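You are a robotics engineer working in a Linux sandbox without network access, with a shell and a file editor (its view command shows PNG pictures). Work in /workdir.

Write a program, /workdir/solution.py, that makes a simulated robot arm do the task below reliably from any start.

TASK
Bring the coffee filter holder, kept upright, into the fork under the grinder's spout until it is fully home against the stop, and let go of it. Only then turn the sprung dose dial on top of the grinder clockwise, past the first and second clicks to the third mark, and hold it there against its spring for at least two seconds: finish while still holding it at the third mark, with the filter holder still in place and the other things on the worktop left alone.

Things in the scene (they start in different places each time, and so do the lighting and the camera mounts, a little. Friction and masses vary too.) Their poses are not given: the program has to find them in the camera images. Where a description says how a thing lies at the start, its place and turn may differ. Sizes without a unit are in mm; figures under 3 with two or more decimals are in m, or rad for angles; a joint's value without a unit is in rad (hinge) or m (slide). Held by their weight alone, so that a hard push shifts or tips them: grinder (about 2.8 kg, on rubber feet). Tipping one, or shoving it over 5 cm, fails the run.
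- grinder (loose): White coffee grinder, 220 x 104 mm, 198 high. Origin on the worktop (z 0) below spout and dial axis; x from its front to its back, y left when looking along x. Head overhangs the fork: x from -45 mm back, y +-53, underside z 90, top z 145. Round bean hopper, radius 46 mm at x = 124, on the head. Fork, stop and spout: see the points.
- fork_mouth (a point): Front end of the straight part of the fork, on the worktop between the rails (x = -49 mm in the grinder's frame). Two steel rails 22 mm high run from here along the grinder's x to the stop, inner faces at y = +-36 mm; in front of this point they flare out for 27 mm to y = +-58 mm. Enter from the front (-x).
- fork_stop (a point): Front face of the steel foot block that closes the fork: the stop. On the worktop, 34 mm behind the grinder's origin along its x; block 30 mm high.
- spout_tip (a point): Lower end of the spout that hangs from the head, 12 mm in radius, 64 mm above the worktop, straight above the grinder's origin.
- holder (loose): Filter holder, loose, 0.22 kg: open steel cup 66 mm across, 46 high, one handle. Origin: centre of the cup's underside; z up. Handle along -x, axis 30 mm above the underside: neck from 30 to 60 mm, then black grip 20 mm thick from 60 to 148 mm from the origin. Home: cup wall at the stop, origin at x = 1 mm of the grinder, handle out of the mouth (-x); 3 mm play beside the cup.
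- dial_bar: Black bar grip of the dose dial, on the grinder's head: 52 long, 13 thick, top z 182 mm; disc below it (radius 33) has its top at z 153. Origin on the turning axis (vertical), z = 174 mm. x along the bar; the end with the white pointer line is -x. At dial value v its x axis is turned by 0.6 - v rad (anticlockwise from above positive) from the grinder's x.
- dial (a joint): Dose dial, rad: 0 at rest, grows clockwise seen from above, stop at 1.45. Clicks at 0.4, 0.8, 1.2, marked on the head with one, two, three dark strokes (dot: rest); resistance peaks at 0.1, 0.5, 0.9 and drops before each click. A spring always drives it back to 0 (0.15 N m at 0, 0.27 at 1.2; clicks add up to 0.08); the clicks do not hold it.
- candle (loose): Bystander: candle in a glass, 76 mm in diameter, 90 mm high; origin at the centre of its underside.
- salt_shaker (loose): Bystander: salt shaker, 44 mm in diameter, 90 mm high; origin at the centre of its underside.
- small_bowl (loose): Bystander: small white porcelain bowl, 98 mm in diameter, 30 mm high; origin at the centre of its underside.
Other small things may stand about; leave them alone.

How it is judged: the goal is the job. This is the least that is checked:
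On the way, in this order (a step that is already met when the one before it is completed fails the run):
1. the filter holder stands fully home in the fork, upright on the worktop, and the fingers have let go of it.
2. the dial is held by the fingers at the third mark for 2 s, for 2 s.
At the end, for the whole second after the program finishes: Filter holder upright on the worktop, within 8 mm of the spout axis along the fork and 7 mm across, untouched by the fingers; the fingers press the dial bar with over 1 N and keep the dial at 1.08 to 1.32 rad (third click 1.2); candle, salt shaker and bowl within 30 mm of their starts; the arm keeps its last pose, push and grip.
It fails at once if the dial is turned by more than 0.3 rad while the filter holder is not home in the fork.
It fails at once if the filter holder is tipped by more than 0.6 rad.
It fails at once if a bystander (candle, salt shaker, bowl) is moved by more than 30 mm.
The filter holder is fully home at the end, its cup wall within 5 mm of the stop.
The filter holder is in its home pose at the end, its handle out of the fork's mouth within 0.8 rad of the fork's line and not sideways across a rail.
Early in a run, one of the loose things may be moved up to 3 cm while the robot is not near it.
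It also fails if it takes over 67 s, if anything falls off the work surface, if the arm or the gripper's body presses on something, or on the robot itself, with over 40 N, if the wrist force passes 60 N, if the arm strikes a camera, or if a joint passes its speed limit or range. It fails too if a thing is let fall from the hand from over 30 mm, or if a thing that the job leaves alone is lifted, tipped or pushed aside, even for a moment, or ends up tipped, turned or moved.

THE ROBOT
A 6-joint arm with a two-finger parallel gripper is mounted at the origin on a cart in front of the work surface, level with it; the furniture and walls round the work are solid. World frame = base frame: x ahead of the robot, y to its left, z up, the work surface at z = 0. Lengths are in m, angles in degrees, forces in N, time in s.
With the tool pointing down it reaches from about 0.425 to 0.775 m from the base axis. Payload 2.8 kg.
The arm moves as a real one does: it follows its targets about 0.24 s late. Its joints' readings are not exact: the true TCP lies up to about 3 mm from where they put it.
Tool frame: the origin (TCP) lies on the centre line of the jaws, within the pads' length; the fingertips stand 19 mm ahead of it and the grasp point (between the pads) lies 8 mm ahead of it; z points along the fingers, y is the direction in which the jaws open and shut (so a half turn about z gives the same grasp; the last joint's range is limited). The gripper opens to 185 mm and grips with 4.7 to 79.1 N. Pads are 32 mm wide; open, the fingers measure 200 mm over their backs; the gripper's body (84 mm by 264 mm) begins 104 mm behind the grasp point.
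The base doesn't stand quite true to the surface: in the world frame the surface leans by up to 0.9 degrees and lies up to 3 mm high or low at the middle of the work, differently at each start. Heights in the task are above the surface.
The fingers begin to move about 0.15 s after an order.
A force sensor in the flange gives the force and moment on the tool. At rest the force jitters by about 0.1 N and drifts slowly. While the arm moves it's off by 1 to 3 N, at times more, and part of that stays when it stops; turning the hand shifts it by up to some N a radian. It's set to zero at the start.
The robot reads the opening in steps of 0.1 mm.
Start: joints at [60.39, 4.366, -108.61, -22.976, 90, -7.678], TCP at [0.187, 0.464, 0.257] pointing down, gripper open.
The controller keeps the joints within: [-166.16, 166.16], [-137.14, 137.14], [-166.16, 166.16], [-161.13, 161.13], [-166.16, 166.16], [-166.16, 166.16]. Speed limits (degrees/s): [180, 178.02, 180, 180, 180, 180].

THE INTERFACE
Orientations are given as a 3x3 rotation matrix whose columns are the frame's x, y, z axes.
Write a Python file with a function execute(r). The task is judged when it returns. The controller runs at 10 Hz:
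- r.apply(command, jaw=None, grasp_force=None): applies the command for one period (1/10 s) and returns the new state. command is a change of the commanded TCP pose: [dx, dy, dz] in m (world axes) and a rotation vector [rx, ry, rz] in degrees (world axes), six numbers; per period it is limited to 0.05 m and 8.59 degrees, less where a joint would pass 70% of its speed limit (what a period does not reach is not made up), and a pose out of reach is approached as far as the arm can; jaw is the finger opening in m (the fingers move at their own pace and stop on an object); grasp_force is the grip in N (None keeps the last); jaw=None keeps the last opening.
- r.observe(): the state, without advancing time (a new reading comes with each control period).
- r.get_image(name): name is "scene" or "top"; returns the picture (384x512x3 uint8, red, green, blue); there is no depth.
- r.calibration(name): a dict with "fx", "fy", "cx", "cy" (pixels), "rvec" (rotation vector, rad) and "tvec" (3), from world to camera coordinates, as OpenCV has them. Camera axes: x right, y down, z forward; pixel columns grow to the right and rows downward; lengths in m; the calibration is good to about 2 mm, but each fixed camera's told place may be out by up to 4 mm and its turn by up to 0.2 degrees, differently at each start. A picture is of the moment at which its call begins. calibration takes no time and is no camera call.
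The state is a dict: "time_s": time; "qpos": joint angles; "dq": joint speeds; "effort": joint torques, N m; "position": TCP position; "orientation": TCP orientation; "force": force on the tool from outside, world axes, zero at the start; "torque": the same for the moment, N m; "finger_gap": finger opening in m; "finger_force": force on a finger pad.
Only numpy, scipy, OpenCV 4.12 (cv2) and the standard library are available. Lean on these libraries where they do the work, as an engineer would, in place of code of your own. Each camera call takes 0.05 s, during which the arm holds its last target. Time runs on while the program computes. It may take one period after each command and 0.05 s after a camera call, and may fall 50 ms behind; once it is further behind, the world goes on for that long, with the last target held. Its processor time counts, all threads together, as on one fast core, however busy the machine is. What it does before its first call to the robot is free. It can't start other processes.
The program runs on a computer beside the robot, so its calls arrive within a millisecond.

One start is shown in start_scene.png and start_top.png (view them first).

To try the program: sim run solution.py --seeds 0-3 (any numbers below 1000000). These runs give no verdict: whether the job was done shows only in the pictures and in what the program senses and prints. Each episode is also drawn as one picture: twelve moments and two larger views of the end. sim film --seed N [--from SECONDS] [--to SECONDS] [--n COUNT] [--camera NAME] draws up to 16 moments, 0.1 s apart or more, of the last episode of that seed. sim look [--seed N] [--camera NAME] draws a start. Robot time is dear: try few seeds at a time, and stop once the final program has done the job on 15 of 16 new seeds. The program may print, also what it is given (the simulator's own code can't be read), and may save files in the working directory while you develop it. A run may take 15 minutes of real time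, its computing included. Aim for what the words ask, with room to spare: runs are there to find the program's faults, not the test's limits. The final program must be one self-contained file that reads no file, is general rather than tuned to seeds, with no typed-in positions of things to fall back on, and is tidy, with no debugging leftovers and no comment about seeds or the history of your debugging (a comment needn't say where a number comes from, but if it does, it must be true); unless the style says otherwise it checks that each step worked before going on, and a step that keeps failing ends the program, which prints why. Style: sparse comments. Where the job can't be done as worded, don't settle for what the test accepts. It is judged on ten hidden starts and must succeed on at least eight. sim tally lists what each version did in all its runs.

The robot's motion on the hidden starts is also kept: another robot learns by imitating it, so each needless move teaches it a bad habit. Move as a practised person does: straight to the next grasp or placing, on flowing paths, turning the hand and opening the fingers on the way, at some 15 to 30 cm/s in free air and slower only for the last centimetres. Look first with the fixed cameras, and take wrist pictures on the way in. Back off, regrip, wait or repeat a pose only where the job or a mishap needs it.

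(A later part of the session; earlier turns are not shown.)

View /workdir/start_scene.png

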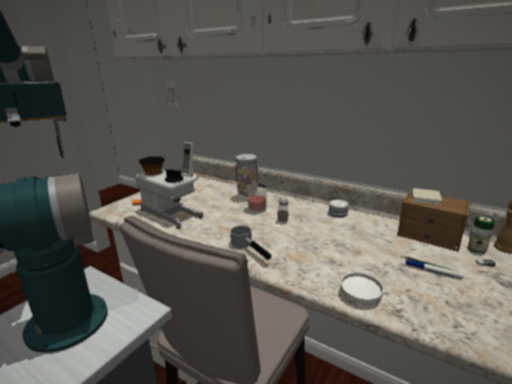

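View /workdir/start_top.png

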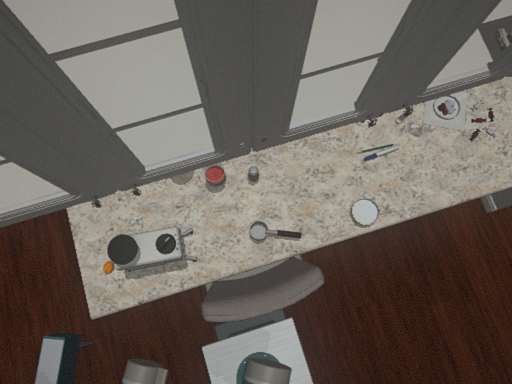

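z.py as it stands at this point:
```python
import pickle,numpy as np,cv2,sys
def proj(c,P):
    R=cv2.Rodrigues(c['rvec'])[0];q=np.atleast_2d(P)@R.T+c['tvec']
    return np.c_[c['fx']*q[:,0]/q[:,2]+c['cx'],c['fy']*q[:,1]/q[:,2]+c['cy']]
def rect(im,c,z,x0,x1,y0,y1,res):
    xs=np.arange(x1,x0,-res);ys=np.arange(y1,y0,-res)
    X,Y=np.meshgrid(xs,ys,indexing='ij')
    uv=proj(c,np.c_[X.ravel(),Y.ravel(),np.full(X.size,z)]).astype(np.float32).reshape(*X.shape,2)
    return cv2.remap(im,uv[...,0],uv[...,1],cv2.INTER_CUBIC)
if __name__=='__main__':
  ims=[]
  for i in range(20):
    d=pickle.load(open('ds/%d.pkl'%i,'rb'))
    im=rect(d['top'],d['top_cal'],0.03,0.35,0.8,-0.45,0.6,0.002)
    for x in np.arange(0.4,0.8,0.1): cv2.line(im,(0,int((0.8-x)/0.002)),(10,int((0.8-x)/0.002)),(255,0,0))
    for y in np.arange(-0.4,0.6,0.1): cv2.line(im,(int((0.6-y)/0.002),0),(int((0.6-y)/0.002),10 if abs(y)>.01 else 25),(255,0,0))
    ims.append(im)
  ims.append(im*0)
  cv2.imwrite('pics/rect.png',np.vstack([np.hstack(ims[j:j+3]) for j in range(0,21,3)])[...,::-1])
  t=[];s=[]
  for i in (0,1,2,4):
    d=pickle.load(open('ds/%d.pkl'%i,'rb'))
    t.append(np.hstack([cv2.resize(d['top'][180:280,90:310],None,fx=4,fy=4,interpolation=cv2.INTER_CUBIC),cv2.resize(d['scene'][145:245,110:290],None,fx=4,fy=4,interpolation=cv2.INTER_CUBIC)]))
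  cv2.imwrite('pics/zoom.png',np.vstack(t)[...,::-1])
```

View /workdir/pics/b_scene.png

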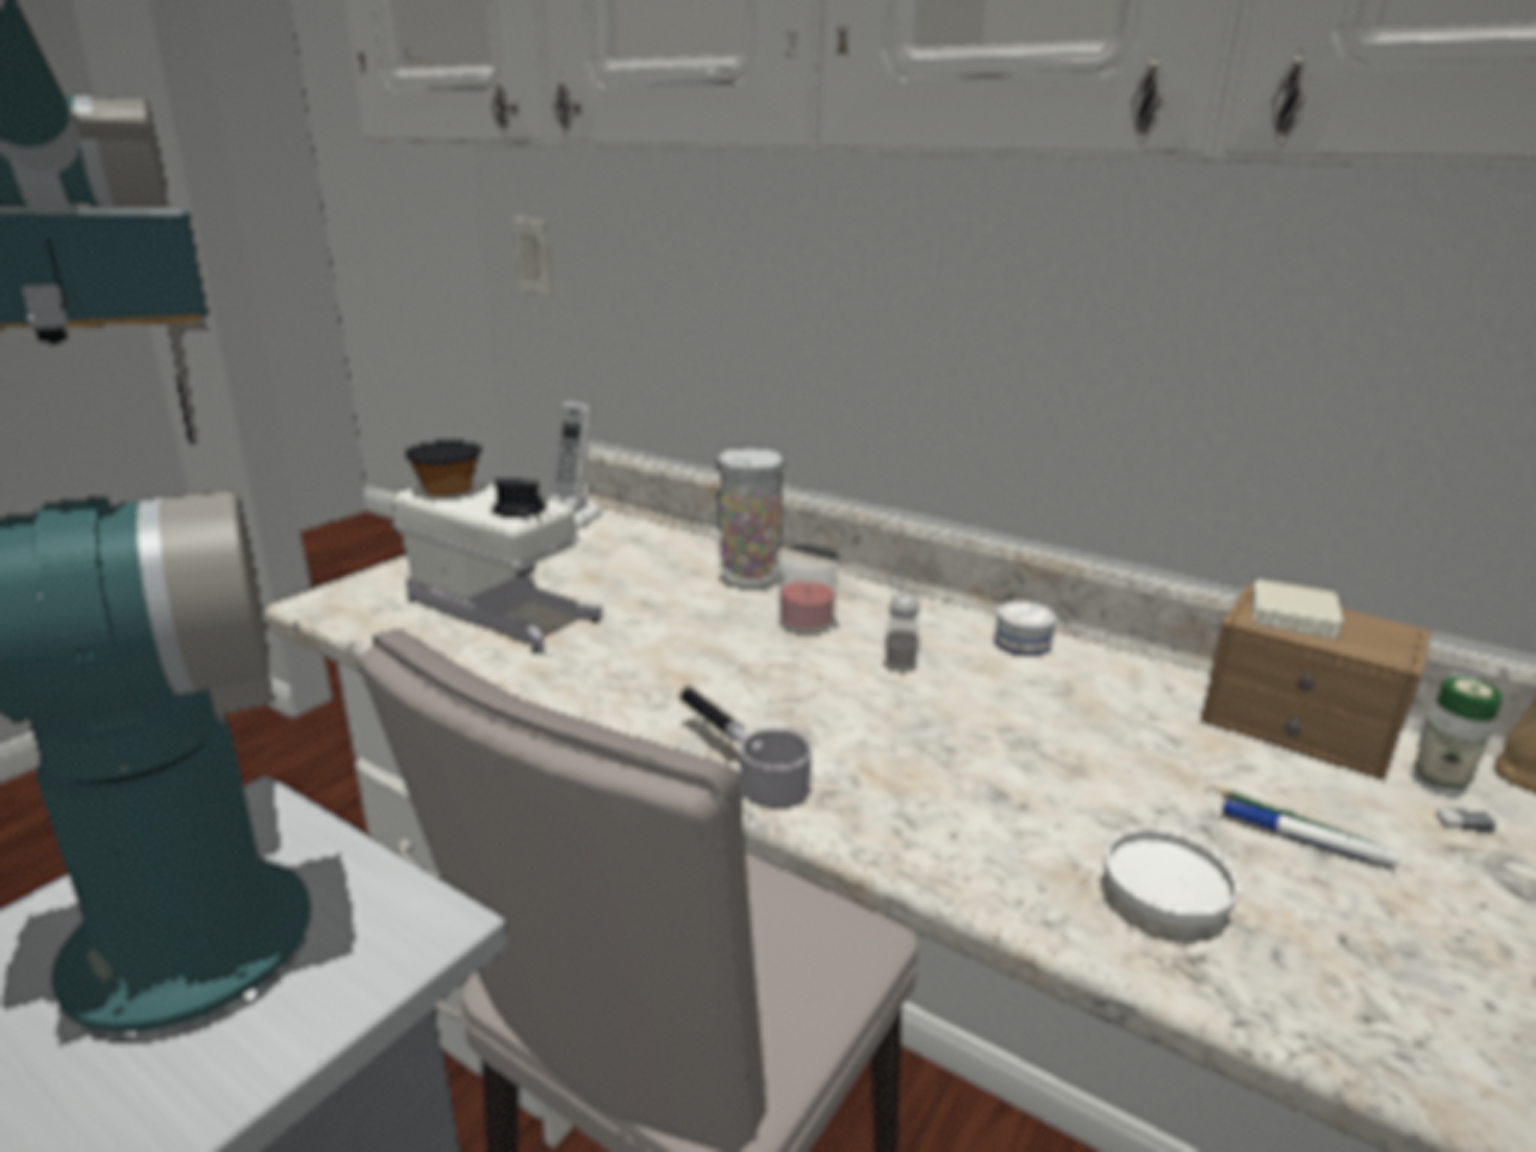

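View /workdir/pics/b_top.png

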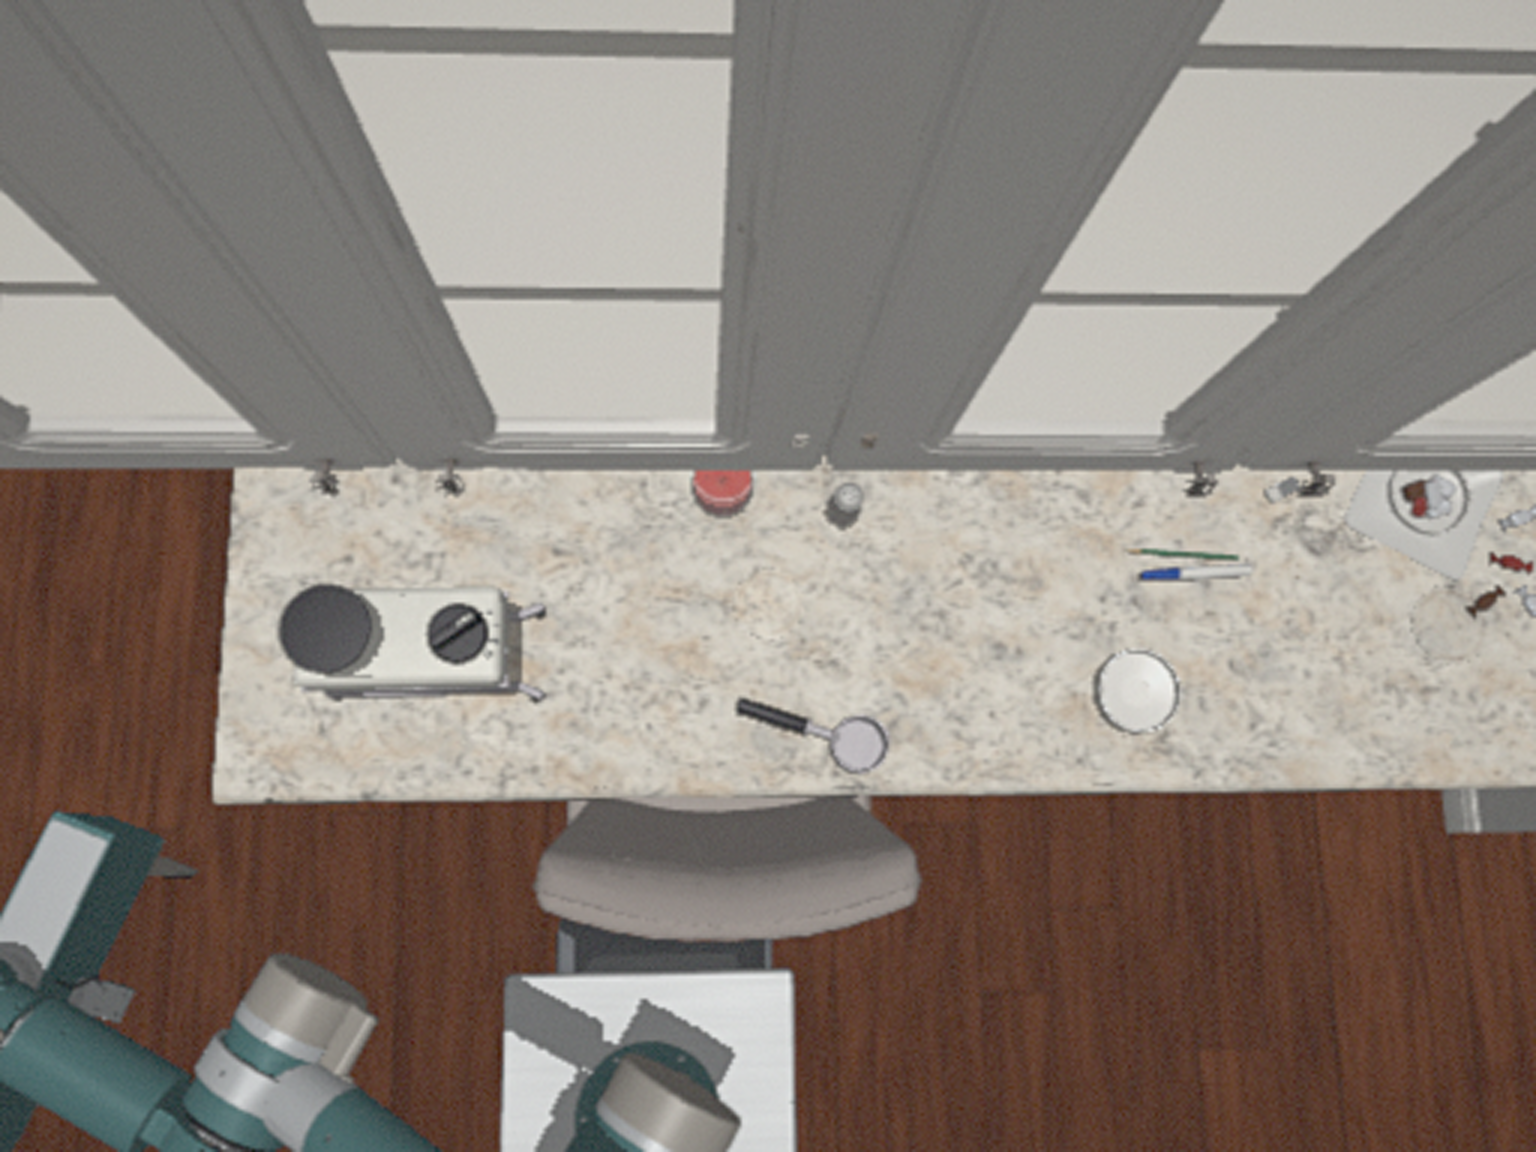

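```bash
cd /workdir; cat > tri.py <<'E'
import pickle,numpy as np,cv2
from z import proj
d=pickle.load(open('ds/1.pkl','rb'))
def ray(c,uv):
    R=cv2.Rodrigues(c['rvec'])[0];o=-R.T@c['tvec']
    v=R.T@np.array([(uv[0]-c['cx'])/c['fx'],(uv[1]-c['cy'])/c['fy'],1]);return o,v/np.linalg.norm(v)
def tri(a,b):
    A=0;B=0;rs=[ray(d['scene_cal'],(np.array(a)-1)/3),ray(d['top_cal'],(np.array(b)-1)/3)]
    for o,v in rs:
        M=np.eye(3)-np.outer(v,v);A=A+M;B=B+M@o
    p=np.linalg.solve(A,B);o,v=rs[0]
    return p.round(3),round(2*np.linalg.norm(np.cross(p-o,v)),4)
s=d['state']
for n,a,b in [('knob1',(502,108),(325,486)),('knob2',(565,108),(450,486)),('knob3',(1146,104),(1198,488)),('knob4',(1287,104),(1315,488)),('cab bottom mid',(818,146),(825,468)),('cab bottom r',(1215,156),(1240,468)),('hinge',(842,42),(868,440)),
 ('chairL',(378,640),(540,890)),('chairR',(730,775),(915,885)),('corner',(268,612),(214,800)),('hopper',(443,452),(326,629)),('tip',(192,442),(195,873)),('bodytop',(188,212),(110,822)),('bodybot',(207,320),(162,838)),('cam',(50,315),(112,1002)),('camlens',(52,340),(120,1002)),('w1',(110,150),(310,1000))]:
    p,e=tri(a,b);print(n,p,e,'tool',(s['orientation'].T@(p-s['position'])).round(3))
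E
python3 tri.py
```

```text
knob1 [0.545 0.214 0.57 ] 0.0017 tool [-0.098  0.426 -0.313]
knob2 [0.545 0.124 0.57 ] 0.0022 tool [-0.182  0.459 -0.313]
knob3 [ 0.545 -0.437  0.569] 0.0043 tool [-0.702  0.669 -0.311]
knob4 [ 0.545 -0.527  0.569] 0.0062 tool [-0.785  0.702 -0.311]
cab bottom mid [ 0.569 -0.156  0.54 ] 0.0029 tool [-0.432  0.586 -0.283]
cab bottom r [ 0.571 -0.484  0.538] 0.0055 tool [-0.736  0.71  -0.28 ]
hinge [ 0.565 -0.178  0.619] 0.0049 tool [-0.454  0.591 -0.362]
chairL [0.246 0.105 0.106] 0.0021 tool [-0.31   0.189  0.151]
chairR [ 0.248 -0.29   0.117] 0.0101 tool [-0.676  0.338  0.141]
corner [ 0.346  0.488 -0.012] 0.0005 tool [0.083 0.139 0.269]
hopper [0.505 0.317 0.192] 0.0032 tool [-0.017  0.35   0.065]
tip [0.266 0.411 0.238] 0.0042 tool [-0.019  0.093  0.019]
bodytop [0.303 0.396 0.464] 0.0107 tool [-0.019  0.133 -0.207]
bodybot [0.296 0.394 0.362] 0.003 tool [-0.024  0.127 -0.105]
cam [0.167 0.416 0.377] 0.0002 tool [-0.052 -0.    -0.12 ]
camlens [0.165 0.419 0.355] 0.0001 tool [-0.049 -0.003 -0.098]
w1 [0.171 0.223 0.516] 0.017 tool [-0.229  0.075 -0.259]
```

```bash
cd /workdir; cat > t1.py <<'E'
import numpy as np, cv2, pickle
from scipy.spatial.transform import Rotation as Ro
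def execute(r):
    log=[];ims=[]
    s=r.observe(); p=s['position'].copy(); yaw=np.degrees(np.arctan2(s['orientation'][1,0],s['orientation'][0,0]))
    def go(q,y,n,jaw=None,hold=6,rv=(0,0)):
        nonlocal p,yaw
        u=np.linspace(0,1,n+1);u=u**3*(10-15*u+6*u*u)
        for k in list(np.diff(u))+[0]*hold:
            c=np.r_[(np.array(q)-p)*k,rv[0]*k,rv[1]*k,(y-yaw)*k]
            s=r.apply(c,jaw,30); log.append((c,s))
        p=np.array(q);yaw=y
        ims.append((r.observe(),r.get_image('scene'),r.get_image('top')))
    go([0.42,0.1,0.25],90,20,0.05)
    go([0.45,-0.25,0.15],0,20,0.0)
    go([0.45,-0.25,0.15],-90,15,0.06)
    go([0.43,-0.2,0.16],-90,10,0.04,rv=(12,12))
    pickle.dump((log,ims,r.calibration('scene'),r.calibration('top')),open('/workdir/t1.pkl','wb'))
E
sim run t1.py --seeds 3; cat > a1.py <<'E'
import pickle,numpy as np,cv2
np.set_printoptions(precision=4,suppress=True,linewidth=200)
log,ims,cs,ct=pickle.load(open('t1.pkl','rb'))
P=log[0][1]['position'].copy()
for c,s in log:
    P=P+c[:3];print(round(s['time_s'],2),P,s['position'],s['force'].round(1),s['torque'].round(2),round(s['finger_gap'],4),round(s['finger_force'],1))
f=lambda im:cv2.resize(np.clip(255*(im/255)**0.7,0,255).astype(np.uint8),None,fx=2,fy=2,interpolation=cv2.INTER_CUBIC)
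cv2.imwrite('pics/t1.png',np.vstack([np.hstack([f(a)[:560,:800],f(b)[208:,:800]]) for s,a,b in ims[:3]])[...,::-1])
E
python3 a1.py
```

View /workdir/pics/t1.png

```text
seed 3: ran (10.6 s)
  peaks (forces smoothed over 0.04 s; joint_speed as a share of its limit): {'wrist_N': 0.94, 'joint_speed': 0.47}
seed 3 drawn, picture: /workdir/pics/film_21_3.png
1 run
0.1 [0.1868 0.463  0.2567] [0.1865 0.4634 0.2567] [-0.2 -0.  -0.1] [ 0.    0.01 -0.  ] 0.1845 0.0
0.2 [0.1885 0.4603 0.2566] [0.1865 0.4634 0.2567] [ 0.1 -0.2  0. ] [-0.01  0.01 -0.02] 0.1805 0.0
0.3 [0.1927 0.4538 0.2565] [0.1868 0.4633 0.2575] [-0.5  0.4 -1.2] [ 0.04  0.04 -0.02] 0.1642 0.0
0.4 [0.2    0.4424 0.2563] [0.1887 0.4608 0.2582] [-0.5  0.3 -0.5] [ 0.05  0.03 -0.01] 0.1457 0.0
0.5 [0.2107 0.4258 0.256 ] [0.1927 0.4538 0.2574] [-1.3 -1.  -0.8] [ 0.04  0.04 -0.  ] 0.127 0.0
0.6 [0.2246 0.4042 0.2556] [0.1998 0.4431 0.257 ] [-1.2  1.1 -1. ] [0.06 0.06 0.01] 0.1081 0.0
0.7 [0.2414 0.378  0.2551] [0.21   0.428  0.2569] [-0.1  1.  -0.4] [ 0.04  0.06 -0.01] 0.0894 0.0
0.8 [0.2606 0.3481 0.2546] [0.2232 0.4082 0.2567] [-0.5  0.9 -1.6] [ 0.06  0.05 -0.01] 0.0706 0.0
0.9 [0.2815 0.3156 0.254 ] [0.2394 0.384  0.2565] [-0.5  1.7 -1.8] [0.03 0.05 0.01] 0.054 0.0
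1.0 [0.3033 0.2817 0.2534] [0.2583 0.3564 0.2565] [-1.1  0.4 -1.2] [ 0.02  0.05 -0.  ] 0.0505 0.0
1.1 [0.325  0.2479 0.2527] [0.2791 0.3261 0.2566] [-0.1  0.6 -0.9] [-0.    0.02  0.01] 0.05 0.0
1.2 [0.3459 0.2154 0.2521] [0.3008 0.294  0.2564] [-0.9 -0.2 -1.3] [-0.02  0.03  0.  ] 0.05 0.0
1.3 [0.3651 0.1855 0.2516] [0.322  0.2612 0.2558] [-0.4 -0.2 -0.9] [-0.02  0.01 -0.  ] 0.05 0.0
1.4 [0.3819 0.1593 0.2511] [0.3422 0.2291 0.2549] [-0.3 -0.9 -1.4] [-0.07  0.02 -0.01] 0.05 0.0
1.5 [0.3958 0.1376 0.2507] [0.3602 0.1988 0.2544] [-1.3 -0.7 -0.9] [-0.04 -0.04 -0.  ] 0.05 0.0
1.6 [0.4065 0.121  0.2504] [0.3745 0.1713 0.2521] [-0.7 -2.  -0.1] [-0.08  0.01  0.02] 0.05 0.0
1.7 [0.4138 0.1097 0.2502] [0.3875 0.1484 0.2505] [-0.3 -0.8  0. ] [-0.09 -0.03 -0.  ] 0.05 0.0
1.8 [0.418  0.1031 0.2501] [0.3987 0.1303 0.2503] [-0.1 -1.3 -1.1] [-0.1  -0.03  0.01] 0.05 0.0
1.9 [0.4197 0.1004 0.25  ] [0.4067 0.1171 0.25  ] [-0.7 -1.2 -1.4] [-0.09 -0.02  0.01] 0.05 0.0
2.0 [0.42 0.1  0.25] [0.4119 0.1085 0.2498] [-0.9 -0.7 -0.5] [-0.07 -0.01  0.03] 0.05 0.0
2.1 [0.42 0.1  0.25] [0.4158 0.104  0.2503] [-1.6 -0.8 -1.2] [-0.05  0.01 -0.  ] 0.05 0.0
2.2 [0.42 0.1  0.25] [0.418  0.102  0.2506] [-1.4  0.6 -1.3] [-0.02  0.01  0.01] 0.05 0.0
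2.3 [0.42 0.1  0.25] [0.419  0.1013 0.2506] [-1.3  0.1 -0.7] [-0.    0.01  0.01] 0.05 0.0
2.4 [0.42 0.1  0.25] [0.4195 0.1009 0.2506] [-1.4 -0.2 -0.5] [-0.02  0.01  0.02] 0.05 0.0
2.5 [0.42 0.1  0.25] [0.4198 0.1008 0.2507] [-0.9 -0.5 -1.5] [-0.01  0.02 -0.02] 0.05 0.0
2.6 [0.42 0.1  0.25] [0.42   0.1006 0.2507] [-1.  -0.1 -1.4] [-0.01  0.04  0.02] 0.05 0.0
2.8 [0.42   0.0996 0.2499] [0.4201 0.1005 0.2508] [-1.2 -0.6 -1.6] [-0.02  0.02 -0.  ] 0.05 0.0
2.9 [0.4203 0.097  0.2491] [0.4202 0.1003 0.2508] [-0.8 -0.2 -0.9] [-0.02  0.04 -0.  ] 0.0459 0.0
3.0 [0.4208 0.0907 0.2473] [0.4207 0.0994 0.251 ] [-1.4 -0.  -1.4] [0.01 0.06 0.01] 0.0297 0.0
3.1 [0.4217 0.0797 0.2442] [0.4223 0.0966 0.2517] [-1.6 -0.3 -0.8] [ 0.03  0.05 -0.  ] 0.0111 0.0
3.2 [0.4231 0.0638 0.2396] [0.4236 0.0906 0.2509] [-0.1  1.  -0.1] [ 0.04 -0.    0.03] 0.0014 0.0
3.3 [0.4249 0.0429 0.2337] [0.4236 0.0803 0.2468] [-0.3  0.2 -0.9] [ 0.07  0.04 -0.  ] 0.0004 0.0
3.4 [0.4271 0.0177 0.2265] [0.4245 0.0656 0.2419] [-1.4 -0.3 -0.9] [0.04 0.04 0.01] 0.0004 0.0
3.5 [ 0.4295 -0.0111  0.2183] [0.4266 0.0463 0.2366] [-0.7 -0.3 -1.1] [ 0.03  0.02 -0.  ] 0.0004 0.0
3.6 [ 0.4322 -0.0424  0.2093] [0.429  0.0228 0.23  ] [-0.8  0.5 -0.5] [ 0.03  0.02 -0.01] 0.0004 0.0
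3.7 [ 0.435 -0.075  0.2  ] [ 0.4316 -0.0042  0.2223] [ 0.3  0.4 -0.8] [0.03 0.01 0.01] 0.0004 0.0
3.8 [ 0.4378 -0.1076  0.1907] [ 0.4344 -0.0339  0.2138] [ 0.8  1.1 -1.1] [0.01 0.01 0.  ] 0.0004 0.0
3.9 [ 0.4405 -0.1389  0.1817] [ 0.4372 -0.0653  0.2048] [ 0.5 -1.  -0.8] [-0.04  0.02 -0.02] 0.0004 0.0
4.0 [ 0.4429 -0.1677  0.1735] [ 0.4389 -0.0966  0.1948] [ 1.6 -2.2  0.3] [-0.06 -0.03 -0.01] 0.0004 0.0
4.1 [ 0.4451 -0.1929  0.1663] [ 0.439  -0.1264  0.1836] [ 0.8 -1.5 -0.9] [-0.05  0.02  0.  ] 0.0004 0.0
4.2 [ 0.4469 -0.2138  0.1604] [ 0.4411 -0.1551  0.1752] [ 2.1 -1.4 -1. ] [-0.09 -0.02 -0.01] 0.0004 0.0
4.3 [ 0.4483 -0.2297  0.1558] [ 0.443  -0.1808  0.1679] [ 1.5 -2.4 -0.5] [-0.09 -0.01 -0.02] 0.0004 0.0
4.4 [ 0.4492 -0.2407  0.1527] [ 0.4445 -0.2025  0.1615] [ 1.1 -2.7 -0.1] [-0.11 -0.02 -0.01] 0.0004 0.0
4.5 [ 0.4497 -0.247   0.1509] [ 0.4456 -0.2198  0.1564] [ 0.  -2.8 -1.2] [-0.13 -0.02 -0.02] 0.0004 0.0
4.6 [ 0.45   -0.2496  0.1501] [ 0.4463 -0.2325  0.1527] [ 0.8 -2.3 -0.3] [-0.09 -0.01 -0.  ] 0.0004 0.0
4.7 [ 0.45 -0.25  0.15] [ 0.4473 -0.2407  0.1507] [ 0.1 -2.4 -0.1] [-0.1   0.02 -0.02] 0.0004 0.0
4.8 [ 0.45 -0.25  0.15] [ 0.4486 -0.2455  0.1506] [ 0.4 -2.  -1.3] [-0.08  0.   -0.02] 0.0004 0.0
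4.9 [ 0.45 -0.25  0.15] [ 0.4494 -0.2477  0.1507] [-0.4 -2.3 -1.1] [-0.05  0.01 -0.03] 0.0004 0.0
5.0 [ 0.45 -0.25  0.15] [ 0.4499 -0.2486  0.1508] [-0.4 -2.4 -2. ] [-0.06  0.01 -0.01] 0.0004 0.0
5.1 [ 0.45 -0.25  0.15] [ 0.4501 -0.249   0.1509] [ 0.9 -2.6 -1. ] [-0.04 -0.   -0.01] 0.0004 0.0
5.2 [ 0.45 -0.25  0.15] [ 0.4502 -0.2492  0.1509] [ 0.7 -2.3 -1.7] [-0.06  0.   -0.01] 0.0004 0.0
5.3 [ 0.45 -0.25  0.15] [ 0.4502 -0.2493  0.1508] [ 0.4 -1.9 -1.6] [-0.06  0.   -0.01] 0.0004 0.0
5.5 [ 0.45 -0.25  0.15] [ 0.4502 -0.2495  0.1508] [ 0.5 -2.1 -1.6] [-0.04  0.01 -0.03] 0.0004 0.0
5.6 [ 0.45 -0.25  0.15] [ 0.4502 -0.2496  0.1508] [ 0.9 -2.3 -1.4] [-0.05 -0.   -0.02] 0.0046 0.0
5.7 [ 0.45 -0.25  0.15] [ 0.4502 -0.2496  0.1508] [ 0.7 -1.8 -0.8] [-0.02 -0.01  0.  ] 0.0209 0.0
5.8 [ 0.45 -0.25  0.15] [ 0.4502 -0.2496  0.1508] [ 0.8 -2.7 -1.1] [-0.05 -0.01 -0.02] 0.0393 0.0
5.9 [ 0.45 -0.25  0.15] [ 0.4502 -0.2496  0.1508] [-0.5 -2.  -1.1] [-0.03  0.02 -0.01] 0.056 0.0
6.0 [ 0.45 -0.25  0.15] [ 0.4502 -0.2496  0.1508] [-0.8 -2.  -1.4] [-0.04  0.02 -0.01] 0.0595 0.0
6.1 [ 0.45 -0.25  0.15] [ 0.4502 -0.2496  0.1508] [ 0.4 -3.2 -1. ] [-0.04  0.01 -0.03] 0.0599 0.0
6.2 [ 0.45 -0.25  0.15] [ 0.4502 -0.2496  0.1508] [-0.5 -4.3 -0.8] [-0.06  0.02 -0.02] 0.06 0.0
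6.3 [ 0.45 -0.25  0.15] [ 0.4502 -0.2496  0.1508] [-0.4 -3.1 -0.5] [-0.05  0.01 -0.02] 0.06 0.0
6.4 [ 0.45 -0.25  0.15] [ 0.4502 -0.2496  0.1508] [-0.6 -2.8 -1.5] [-0.07  0.02 -0.03] 0.06 0.0
6.5 [ 0.45 -0.25  0.15] [ 0.4502 -0.2496  0.1508] [-1.  -2.8 -0.5] [-0.07  0.04 -0.01] 0.06 0.0
6.6 [ 0.45 -0.25  0.15] [ 0.4502 -0.2496  0.1508] [-0.7 -3.2  0.3] [-0.08  0.02 -0.03] 0.06 0.0
6.7 [ 0.45 -0.25  0.15] [ 0.4502 -0.2496  0.1508] [-1.1 -2.9 -1.1] [-0.06  0.02 -0.02] 0.06 0.0
6.8 [ 0.45 -0.25  0.15] [ 0.4502 -0.2496  0.1508] [-1.9 -3.7 -1.6] [-0.06  0.02 -0.03] 0.06 0.0
6.9 [ 0.45 -0.25  0.15] [ 0.4502 -0.2496  0.1508] [-1.6 -3.3 -1.2] [-0.05  0.03 -0.03] 0.06 0.0
7.0 [ 0.45 -0.25  0.15] [ 0.4502 -0.2496  0.1508] [-1.7 -3.9 -0. ] [-0.07  0.04 -0.03] 0.06 0.0
7.1 [ 0.45 -0.25  0.15] [ 0.4502 -0.2496  0.1508] [-2.  -4.  -0.8] [-0.08  0.03 -0.02] 0.06 0.0
7.2 [ 0.45 -0.25  0.15] [ 0.4502 -0.2496  0.1508] [-1.5 -3.5 -0.7] [-0.07  0.02 -0.01] 0.06 0.0
7.3 [ 0.45 -0.25  0.15] [ 0.4502 -0.2496  0.1508] [-1.6 -3.6 -1.2] [-0.07  0.02  0.  ] 0.06 0.0
7.4 [ 0.45 -0.25  0.15] [ 0.4502 -0.2496  0.1508] [-1.8 -3.7 -1.3] [-0.06  0.03 -0.02] 0.06 0.0
7.5 [ 0.45 -0.25  0.15] [ 0.4502 -0.2496  0.1508] [-1.8 -3.8 -1.1] [-0.08  0.05 -0.01] 0.06 0.0
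7.7 [ 0.4498 -0.2496  0.1501] [ 0.4502 -0.2496  0.1508] [-1.9 -3.9 -1.1] [-0.07  0.04 -0.02] 0.06 0.0
7.8 [ 0.4488 -0.2471  0.1506] [ 0.4504 -0.2497  0.1509] [-1.9 -4.2 -1.4] [-0.05  0.04 -0.01] 0.056 0.0
7.9 [ 0.4467 -0.2418  0.1516] [ 0.4503 -0.2496  0.151 ] [-2.1 -4.1  0. ] [-0.08  0.01 -0.03] 0.0429 0.0
8.0 [ 0.4437 -0.2341  0.1532] [ 0.4479 -0.2473  0.1492] [-2.5 -3.6 -1.4] [-0.08  0.01 -0.02] 0.0404 0.0
8.1 [ 0.44  -0.225  0.155] [ 0.4454 -0.2436  0.1494] [-1.6 -4.1 -1.3] [-0.14 -0.02 -0.  ] 0.0401 0.0
8.2 [ 0.4364 -0.2159  0.1568] [ 0.4429 -0.2374  0.1508] [-2.4 -4.3 -1.4] [-0.18 -0.05 -0.01] 0.04 0.0
8.3 [ 0.4333 -0.2082  0.1584] [ 0.4401 -0.2298  0.1525] [-2.4 -3.9  0.2] [-0.21 -0.1   0.01] 0.04 0.0
8.4 [ 0.4312 -0.2029  0.1594] [ 0.4373 -0.2218  0.1544] [-1.7 -5.4 -0.7] [-0.28 -0.17 -0.01] 0.04 0.0
8.5 [ 0.4302 -0.2004  0.1599] [ 0.4347 -0.2147  0.1569] [-1.7 -3.7 -1.5] [-0.29 -0.21 -0.01] 0.04 0.0
8.6 [ 0.43 -0.2   0.16] [ 0.4329 -0.2095  0.1595] [-1.4 -3.2 -1.2] [-0.31 -0.22 -0.01] 0.04 0.0
8.7 [ 0.43 -0.2   0.16] [ 0.4317 -0.2063  0.1612] [-1.8 -3.6 -0.6] [-0.35 -0.22 -0.01] 0.04 0.0
8.8 [ 0.43 -0.2   0.16] [ 0.4307 -0.2037  0.1613] [-2.1 -3.4 -1. ] [-0.35 -0.25 -0.01] 0.04 0.0
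8.9 [ 0.43 -0.2   0.16] [ 0.4302 -0.2018  0.161 ] [-2.  -3.5 -1.6] [-0.35 -0.24  0.01] 0.04 0.0
9.0 [ 0.43 -0.2   0.16] [ 0.4301 -0.2007  0.1608] [-0.8 -3.8 -1.5] [-0.35 -0.27 -0.  ] 0.04 0.0
9.1 [ 0.43 -0.2   0.16] [ 0.4301 -0.2001  0.1608] [-1.5 -3.3 -1.2] [-0.36 -0.26  0.  ] 0.04 0.0
9.2 [ 0.43 -0.2   0.16] [ 0.4302 -0.1998  0.1608] [-2.1 -3.8 -1.6] [-0.34 -0.24 -0.02] 0.04 0.0
```

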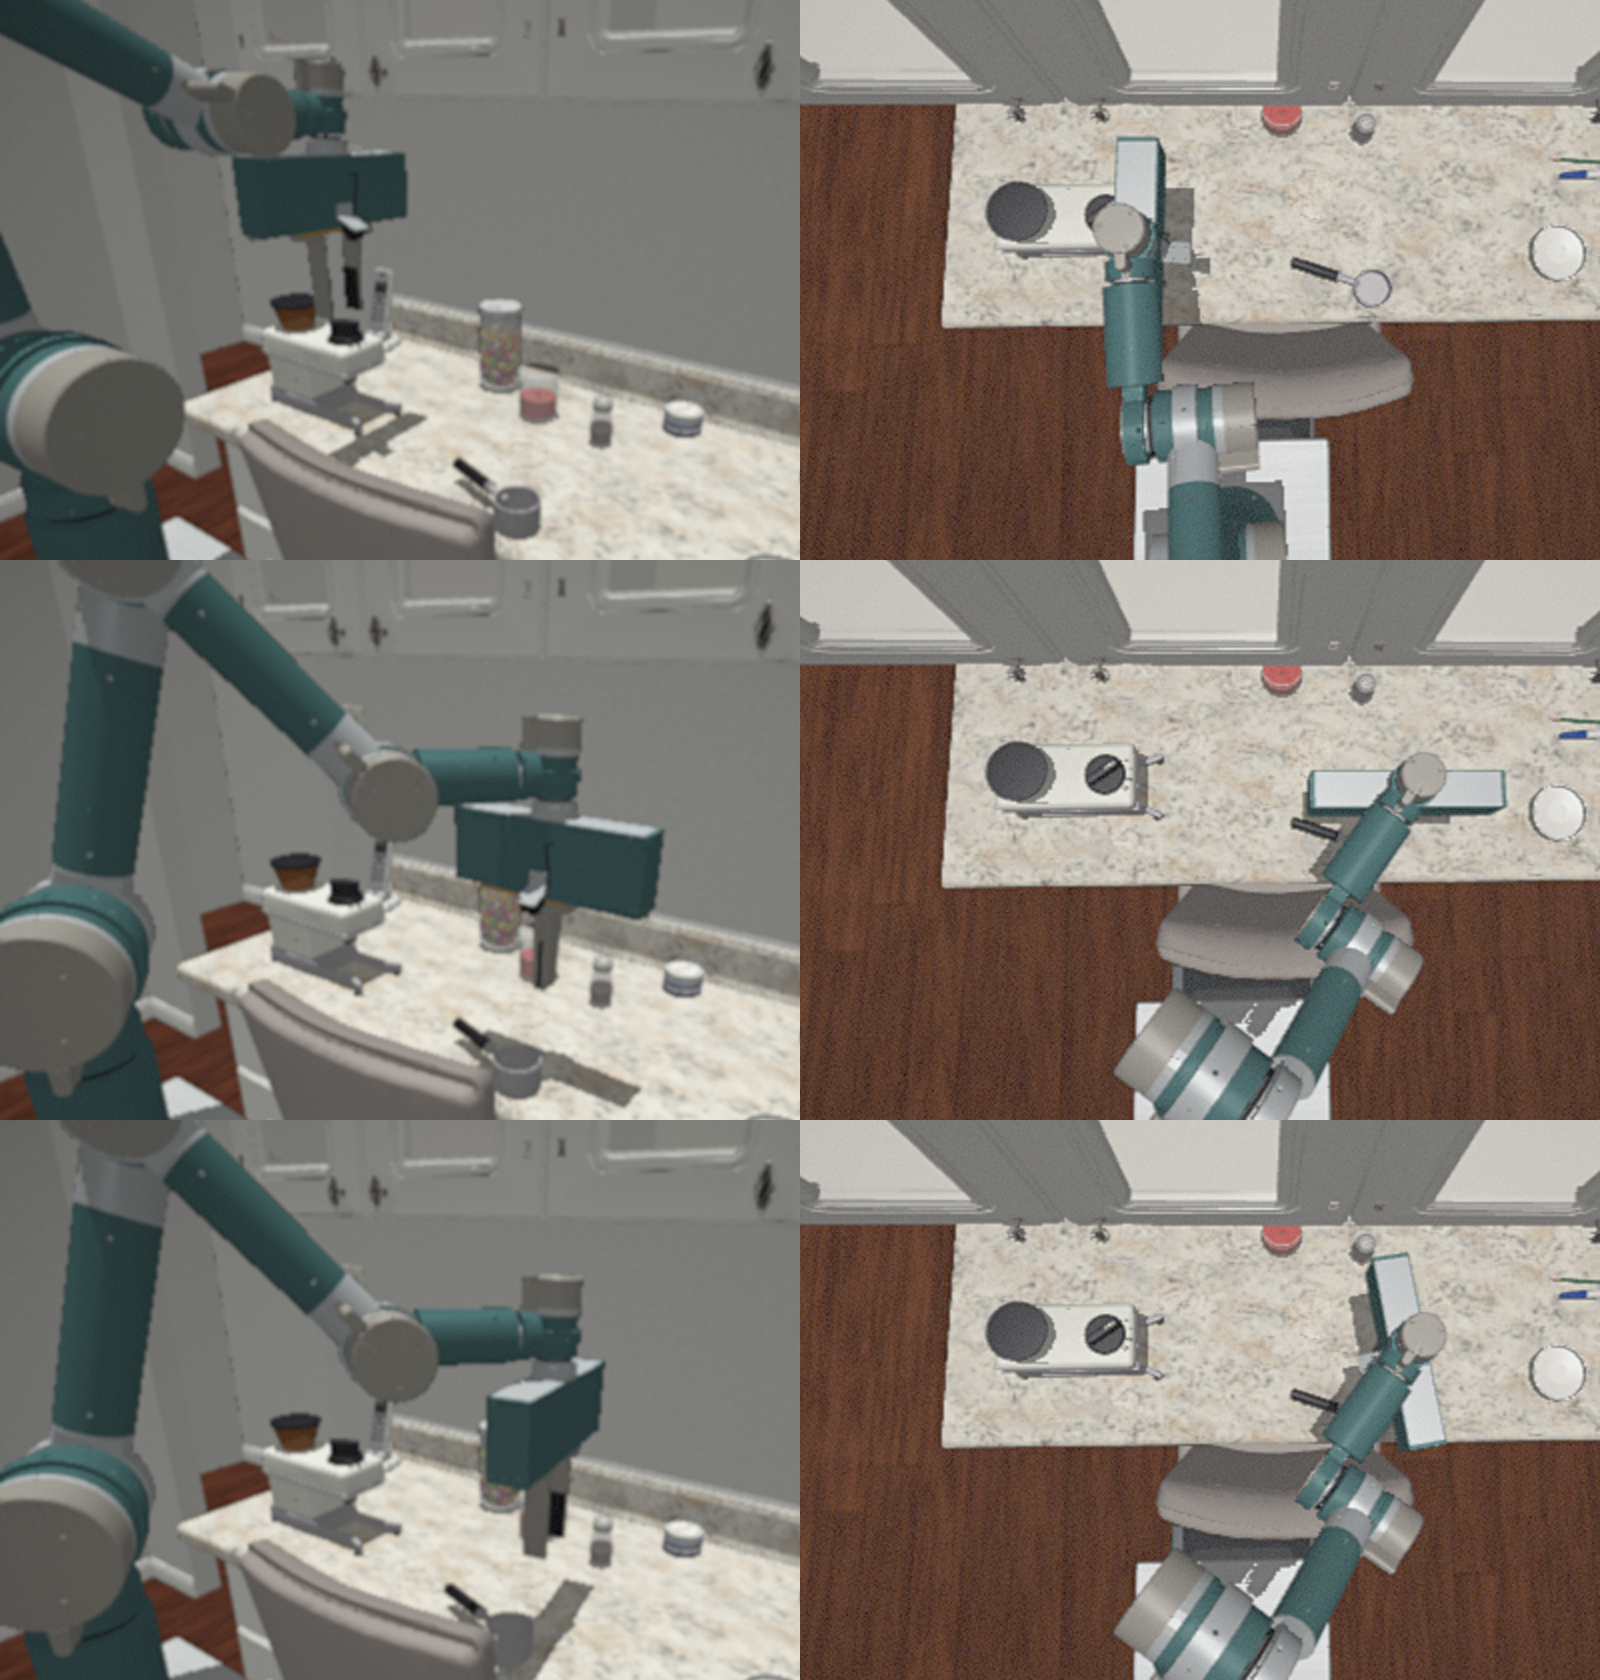

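```bash
cd /workdir; cat > a2.py <<'E'
import pickle,numpy as np,cv2
from scipy.optimize import least_squares
from scipy.spatial.transform import Rotation as Ro
from z import proj
np.set_printoptions(precision=4,suppress=True,linewidth=200)
log,ims,cs,ct=pickle.load(open('t1.pkl','rb'))
Q=np.radians([s['qpos'] for c,s in log]);P=np.array([s['position'] for c,s in log]);O=np.array([s['orientation'] for c,s in log])
print(np.degrees(Q[[0,25,52,74,-1]]))
def fk(x,q):
    d1,a1,L1,L2,L3,off,T=x
    R1=Ro.from_euler('z',q[0]).as_matrix();a=q[1];b=a-q[2];c=b+q[3]
    u=lambda t:np.array([np.sin(t),0,np.cos(t)])
    w=R1@(np.array([a1,off,d1])+L1*u(a)+L2*u(b)+L3*u(c))
    return w
f=lambda x:np.concatenate([fk(x,q)+x[6]*o[:,2]-p for q,p,o in zip(Q,P,O)])
r=least_squares(f,[.25,0,.4,.3,.2,.06,.27]);print(r.x,np.abs(r.fun).max())
for q,o in list(zip(Q,O))[-1:]:
    for s5 in(1,-1):
      for s6 in (1,-1):
        R=Ro.from_euler('ZY',[q[0],q[1]-q[2]+q[3]])*Ro.from_euler('z',s5*(q[4]-np.pi/2))*Ro.from_euler('y',np.pi/2)*Ro.from_euler('z',s6*q[5]+np.pi)
        print(s5,s6,np.abs(R.as_matrix()-o).max())
def ray(c,uv):
    R=cv2.Rodrigues(c['rvec'])[0];o=-R.T@c['tvec']
    v=R.T@np.array([(uv[0]-c['cx'])/c['fx'],(uv[1]-c['cy'])/c['fy'],1]);return o,v/np.linalg.norm(v)
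def tri(a,b):
    A=0;B=0;rs=[ray(cs,a),ray(ct,b)]
    for o,v in rs:
        M=np.eye(3)-np.outer(v,v);A=A+M;B=B+M@o
    return np.linalg.solve(A,B)
print('wrist top',tri((552/2,(718-560)/2),((1423-800)/2,(775-560+208)/2)),ims[1][0]['position'])
out=[]
for s,a,b in ims:
    row=[]
    for im,c in((a,cs),(b,ct)):
        T=lambda p:proj(c,s['position']+np.array(p)@s['orientation'].T)
        u=T([0,0,-.1])[0].astype(int);k=5;h=50
        big=cv2.resize(np.clip(255*(im/255)**0.6,0,255).astype(np.uint8),None,fx=k,fy=k,interpolation=cv2.INTER_CUBIC)
        for p in [[-.04,0,-.096],[-.06,0,-.096],[-.08,0,-.096],[-.1,0,-.096],[0,0,.019],[0,0,0],[0,0,-.02],[0,0,-.04]]+[[i*.042,j*.132,-.096] for i in(1,-1) for j in (1,-1)]:
            v=T(p)[0]*k+2;cv2.circle(big,(int(v[0]),int(v[1])),2,(255,0,0),-1)
        row.append(big[(u[1]-40)*k:(u[1]+h+10)*k,(u[0]-h)*k:(u[0]+h)*k])
    out.append(np.vstack(row))
cv2.imwrite('pics/t1.png',np.hstack(out)[...,::-1])
E
python3 a2.py
```

View /workdir/pics/t1.png

```text
[[  60.3891    4.3976 -108.6592  -22.9455   89.9996   -7.6774]
 [   4.5729   -6.0885 -120.3562  -24.258    90.0004  -85.4502]
 [ -36.4546   16.9319 -119.2692  -46.2011   90.0005  -36.4598]
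 [ -36.4627   16.9381 -119.242   -46.2006   90.0003   44.293 ]
 [ -34.6753   16.0367 -104.8052  -14.1595   92.9904   45.6486]]
[ 0.2636 -0.      0.3639  0.2775  0.2123  0.0668  0.2607] 6.267492080880288e-11
1 1 3.3306690738754696e-16
1 -1 1.1623386597103842
-1 1 0.08580556603587412
-1 -1 1.1745234695348723
wrist top [ 0.4464 -0.2467  0.4735] [ 0.4502 -0.2493  0.1508]
```

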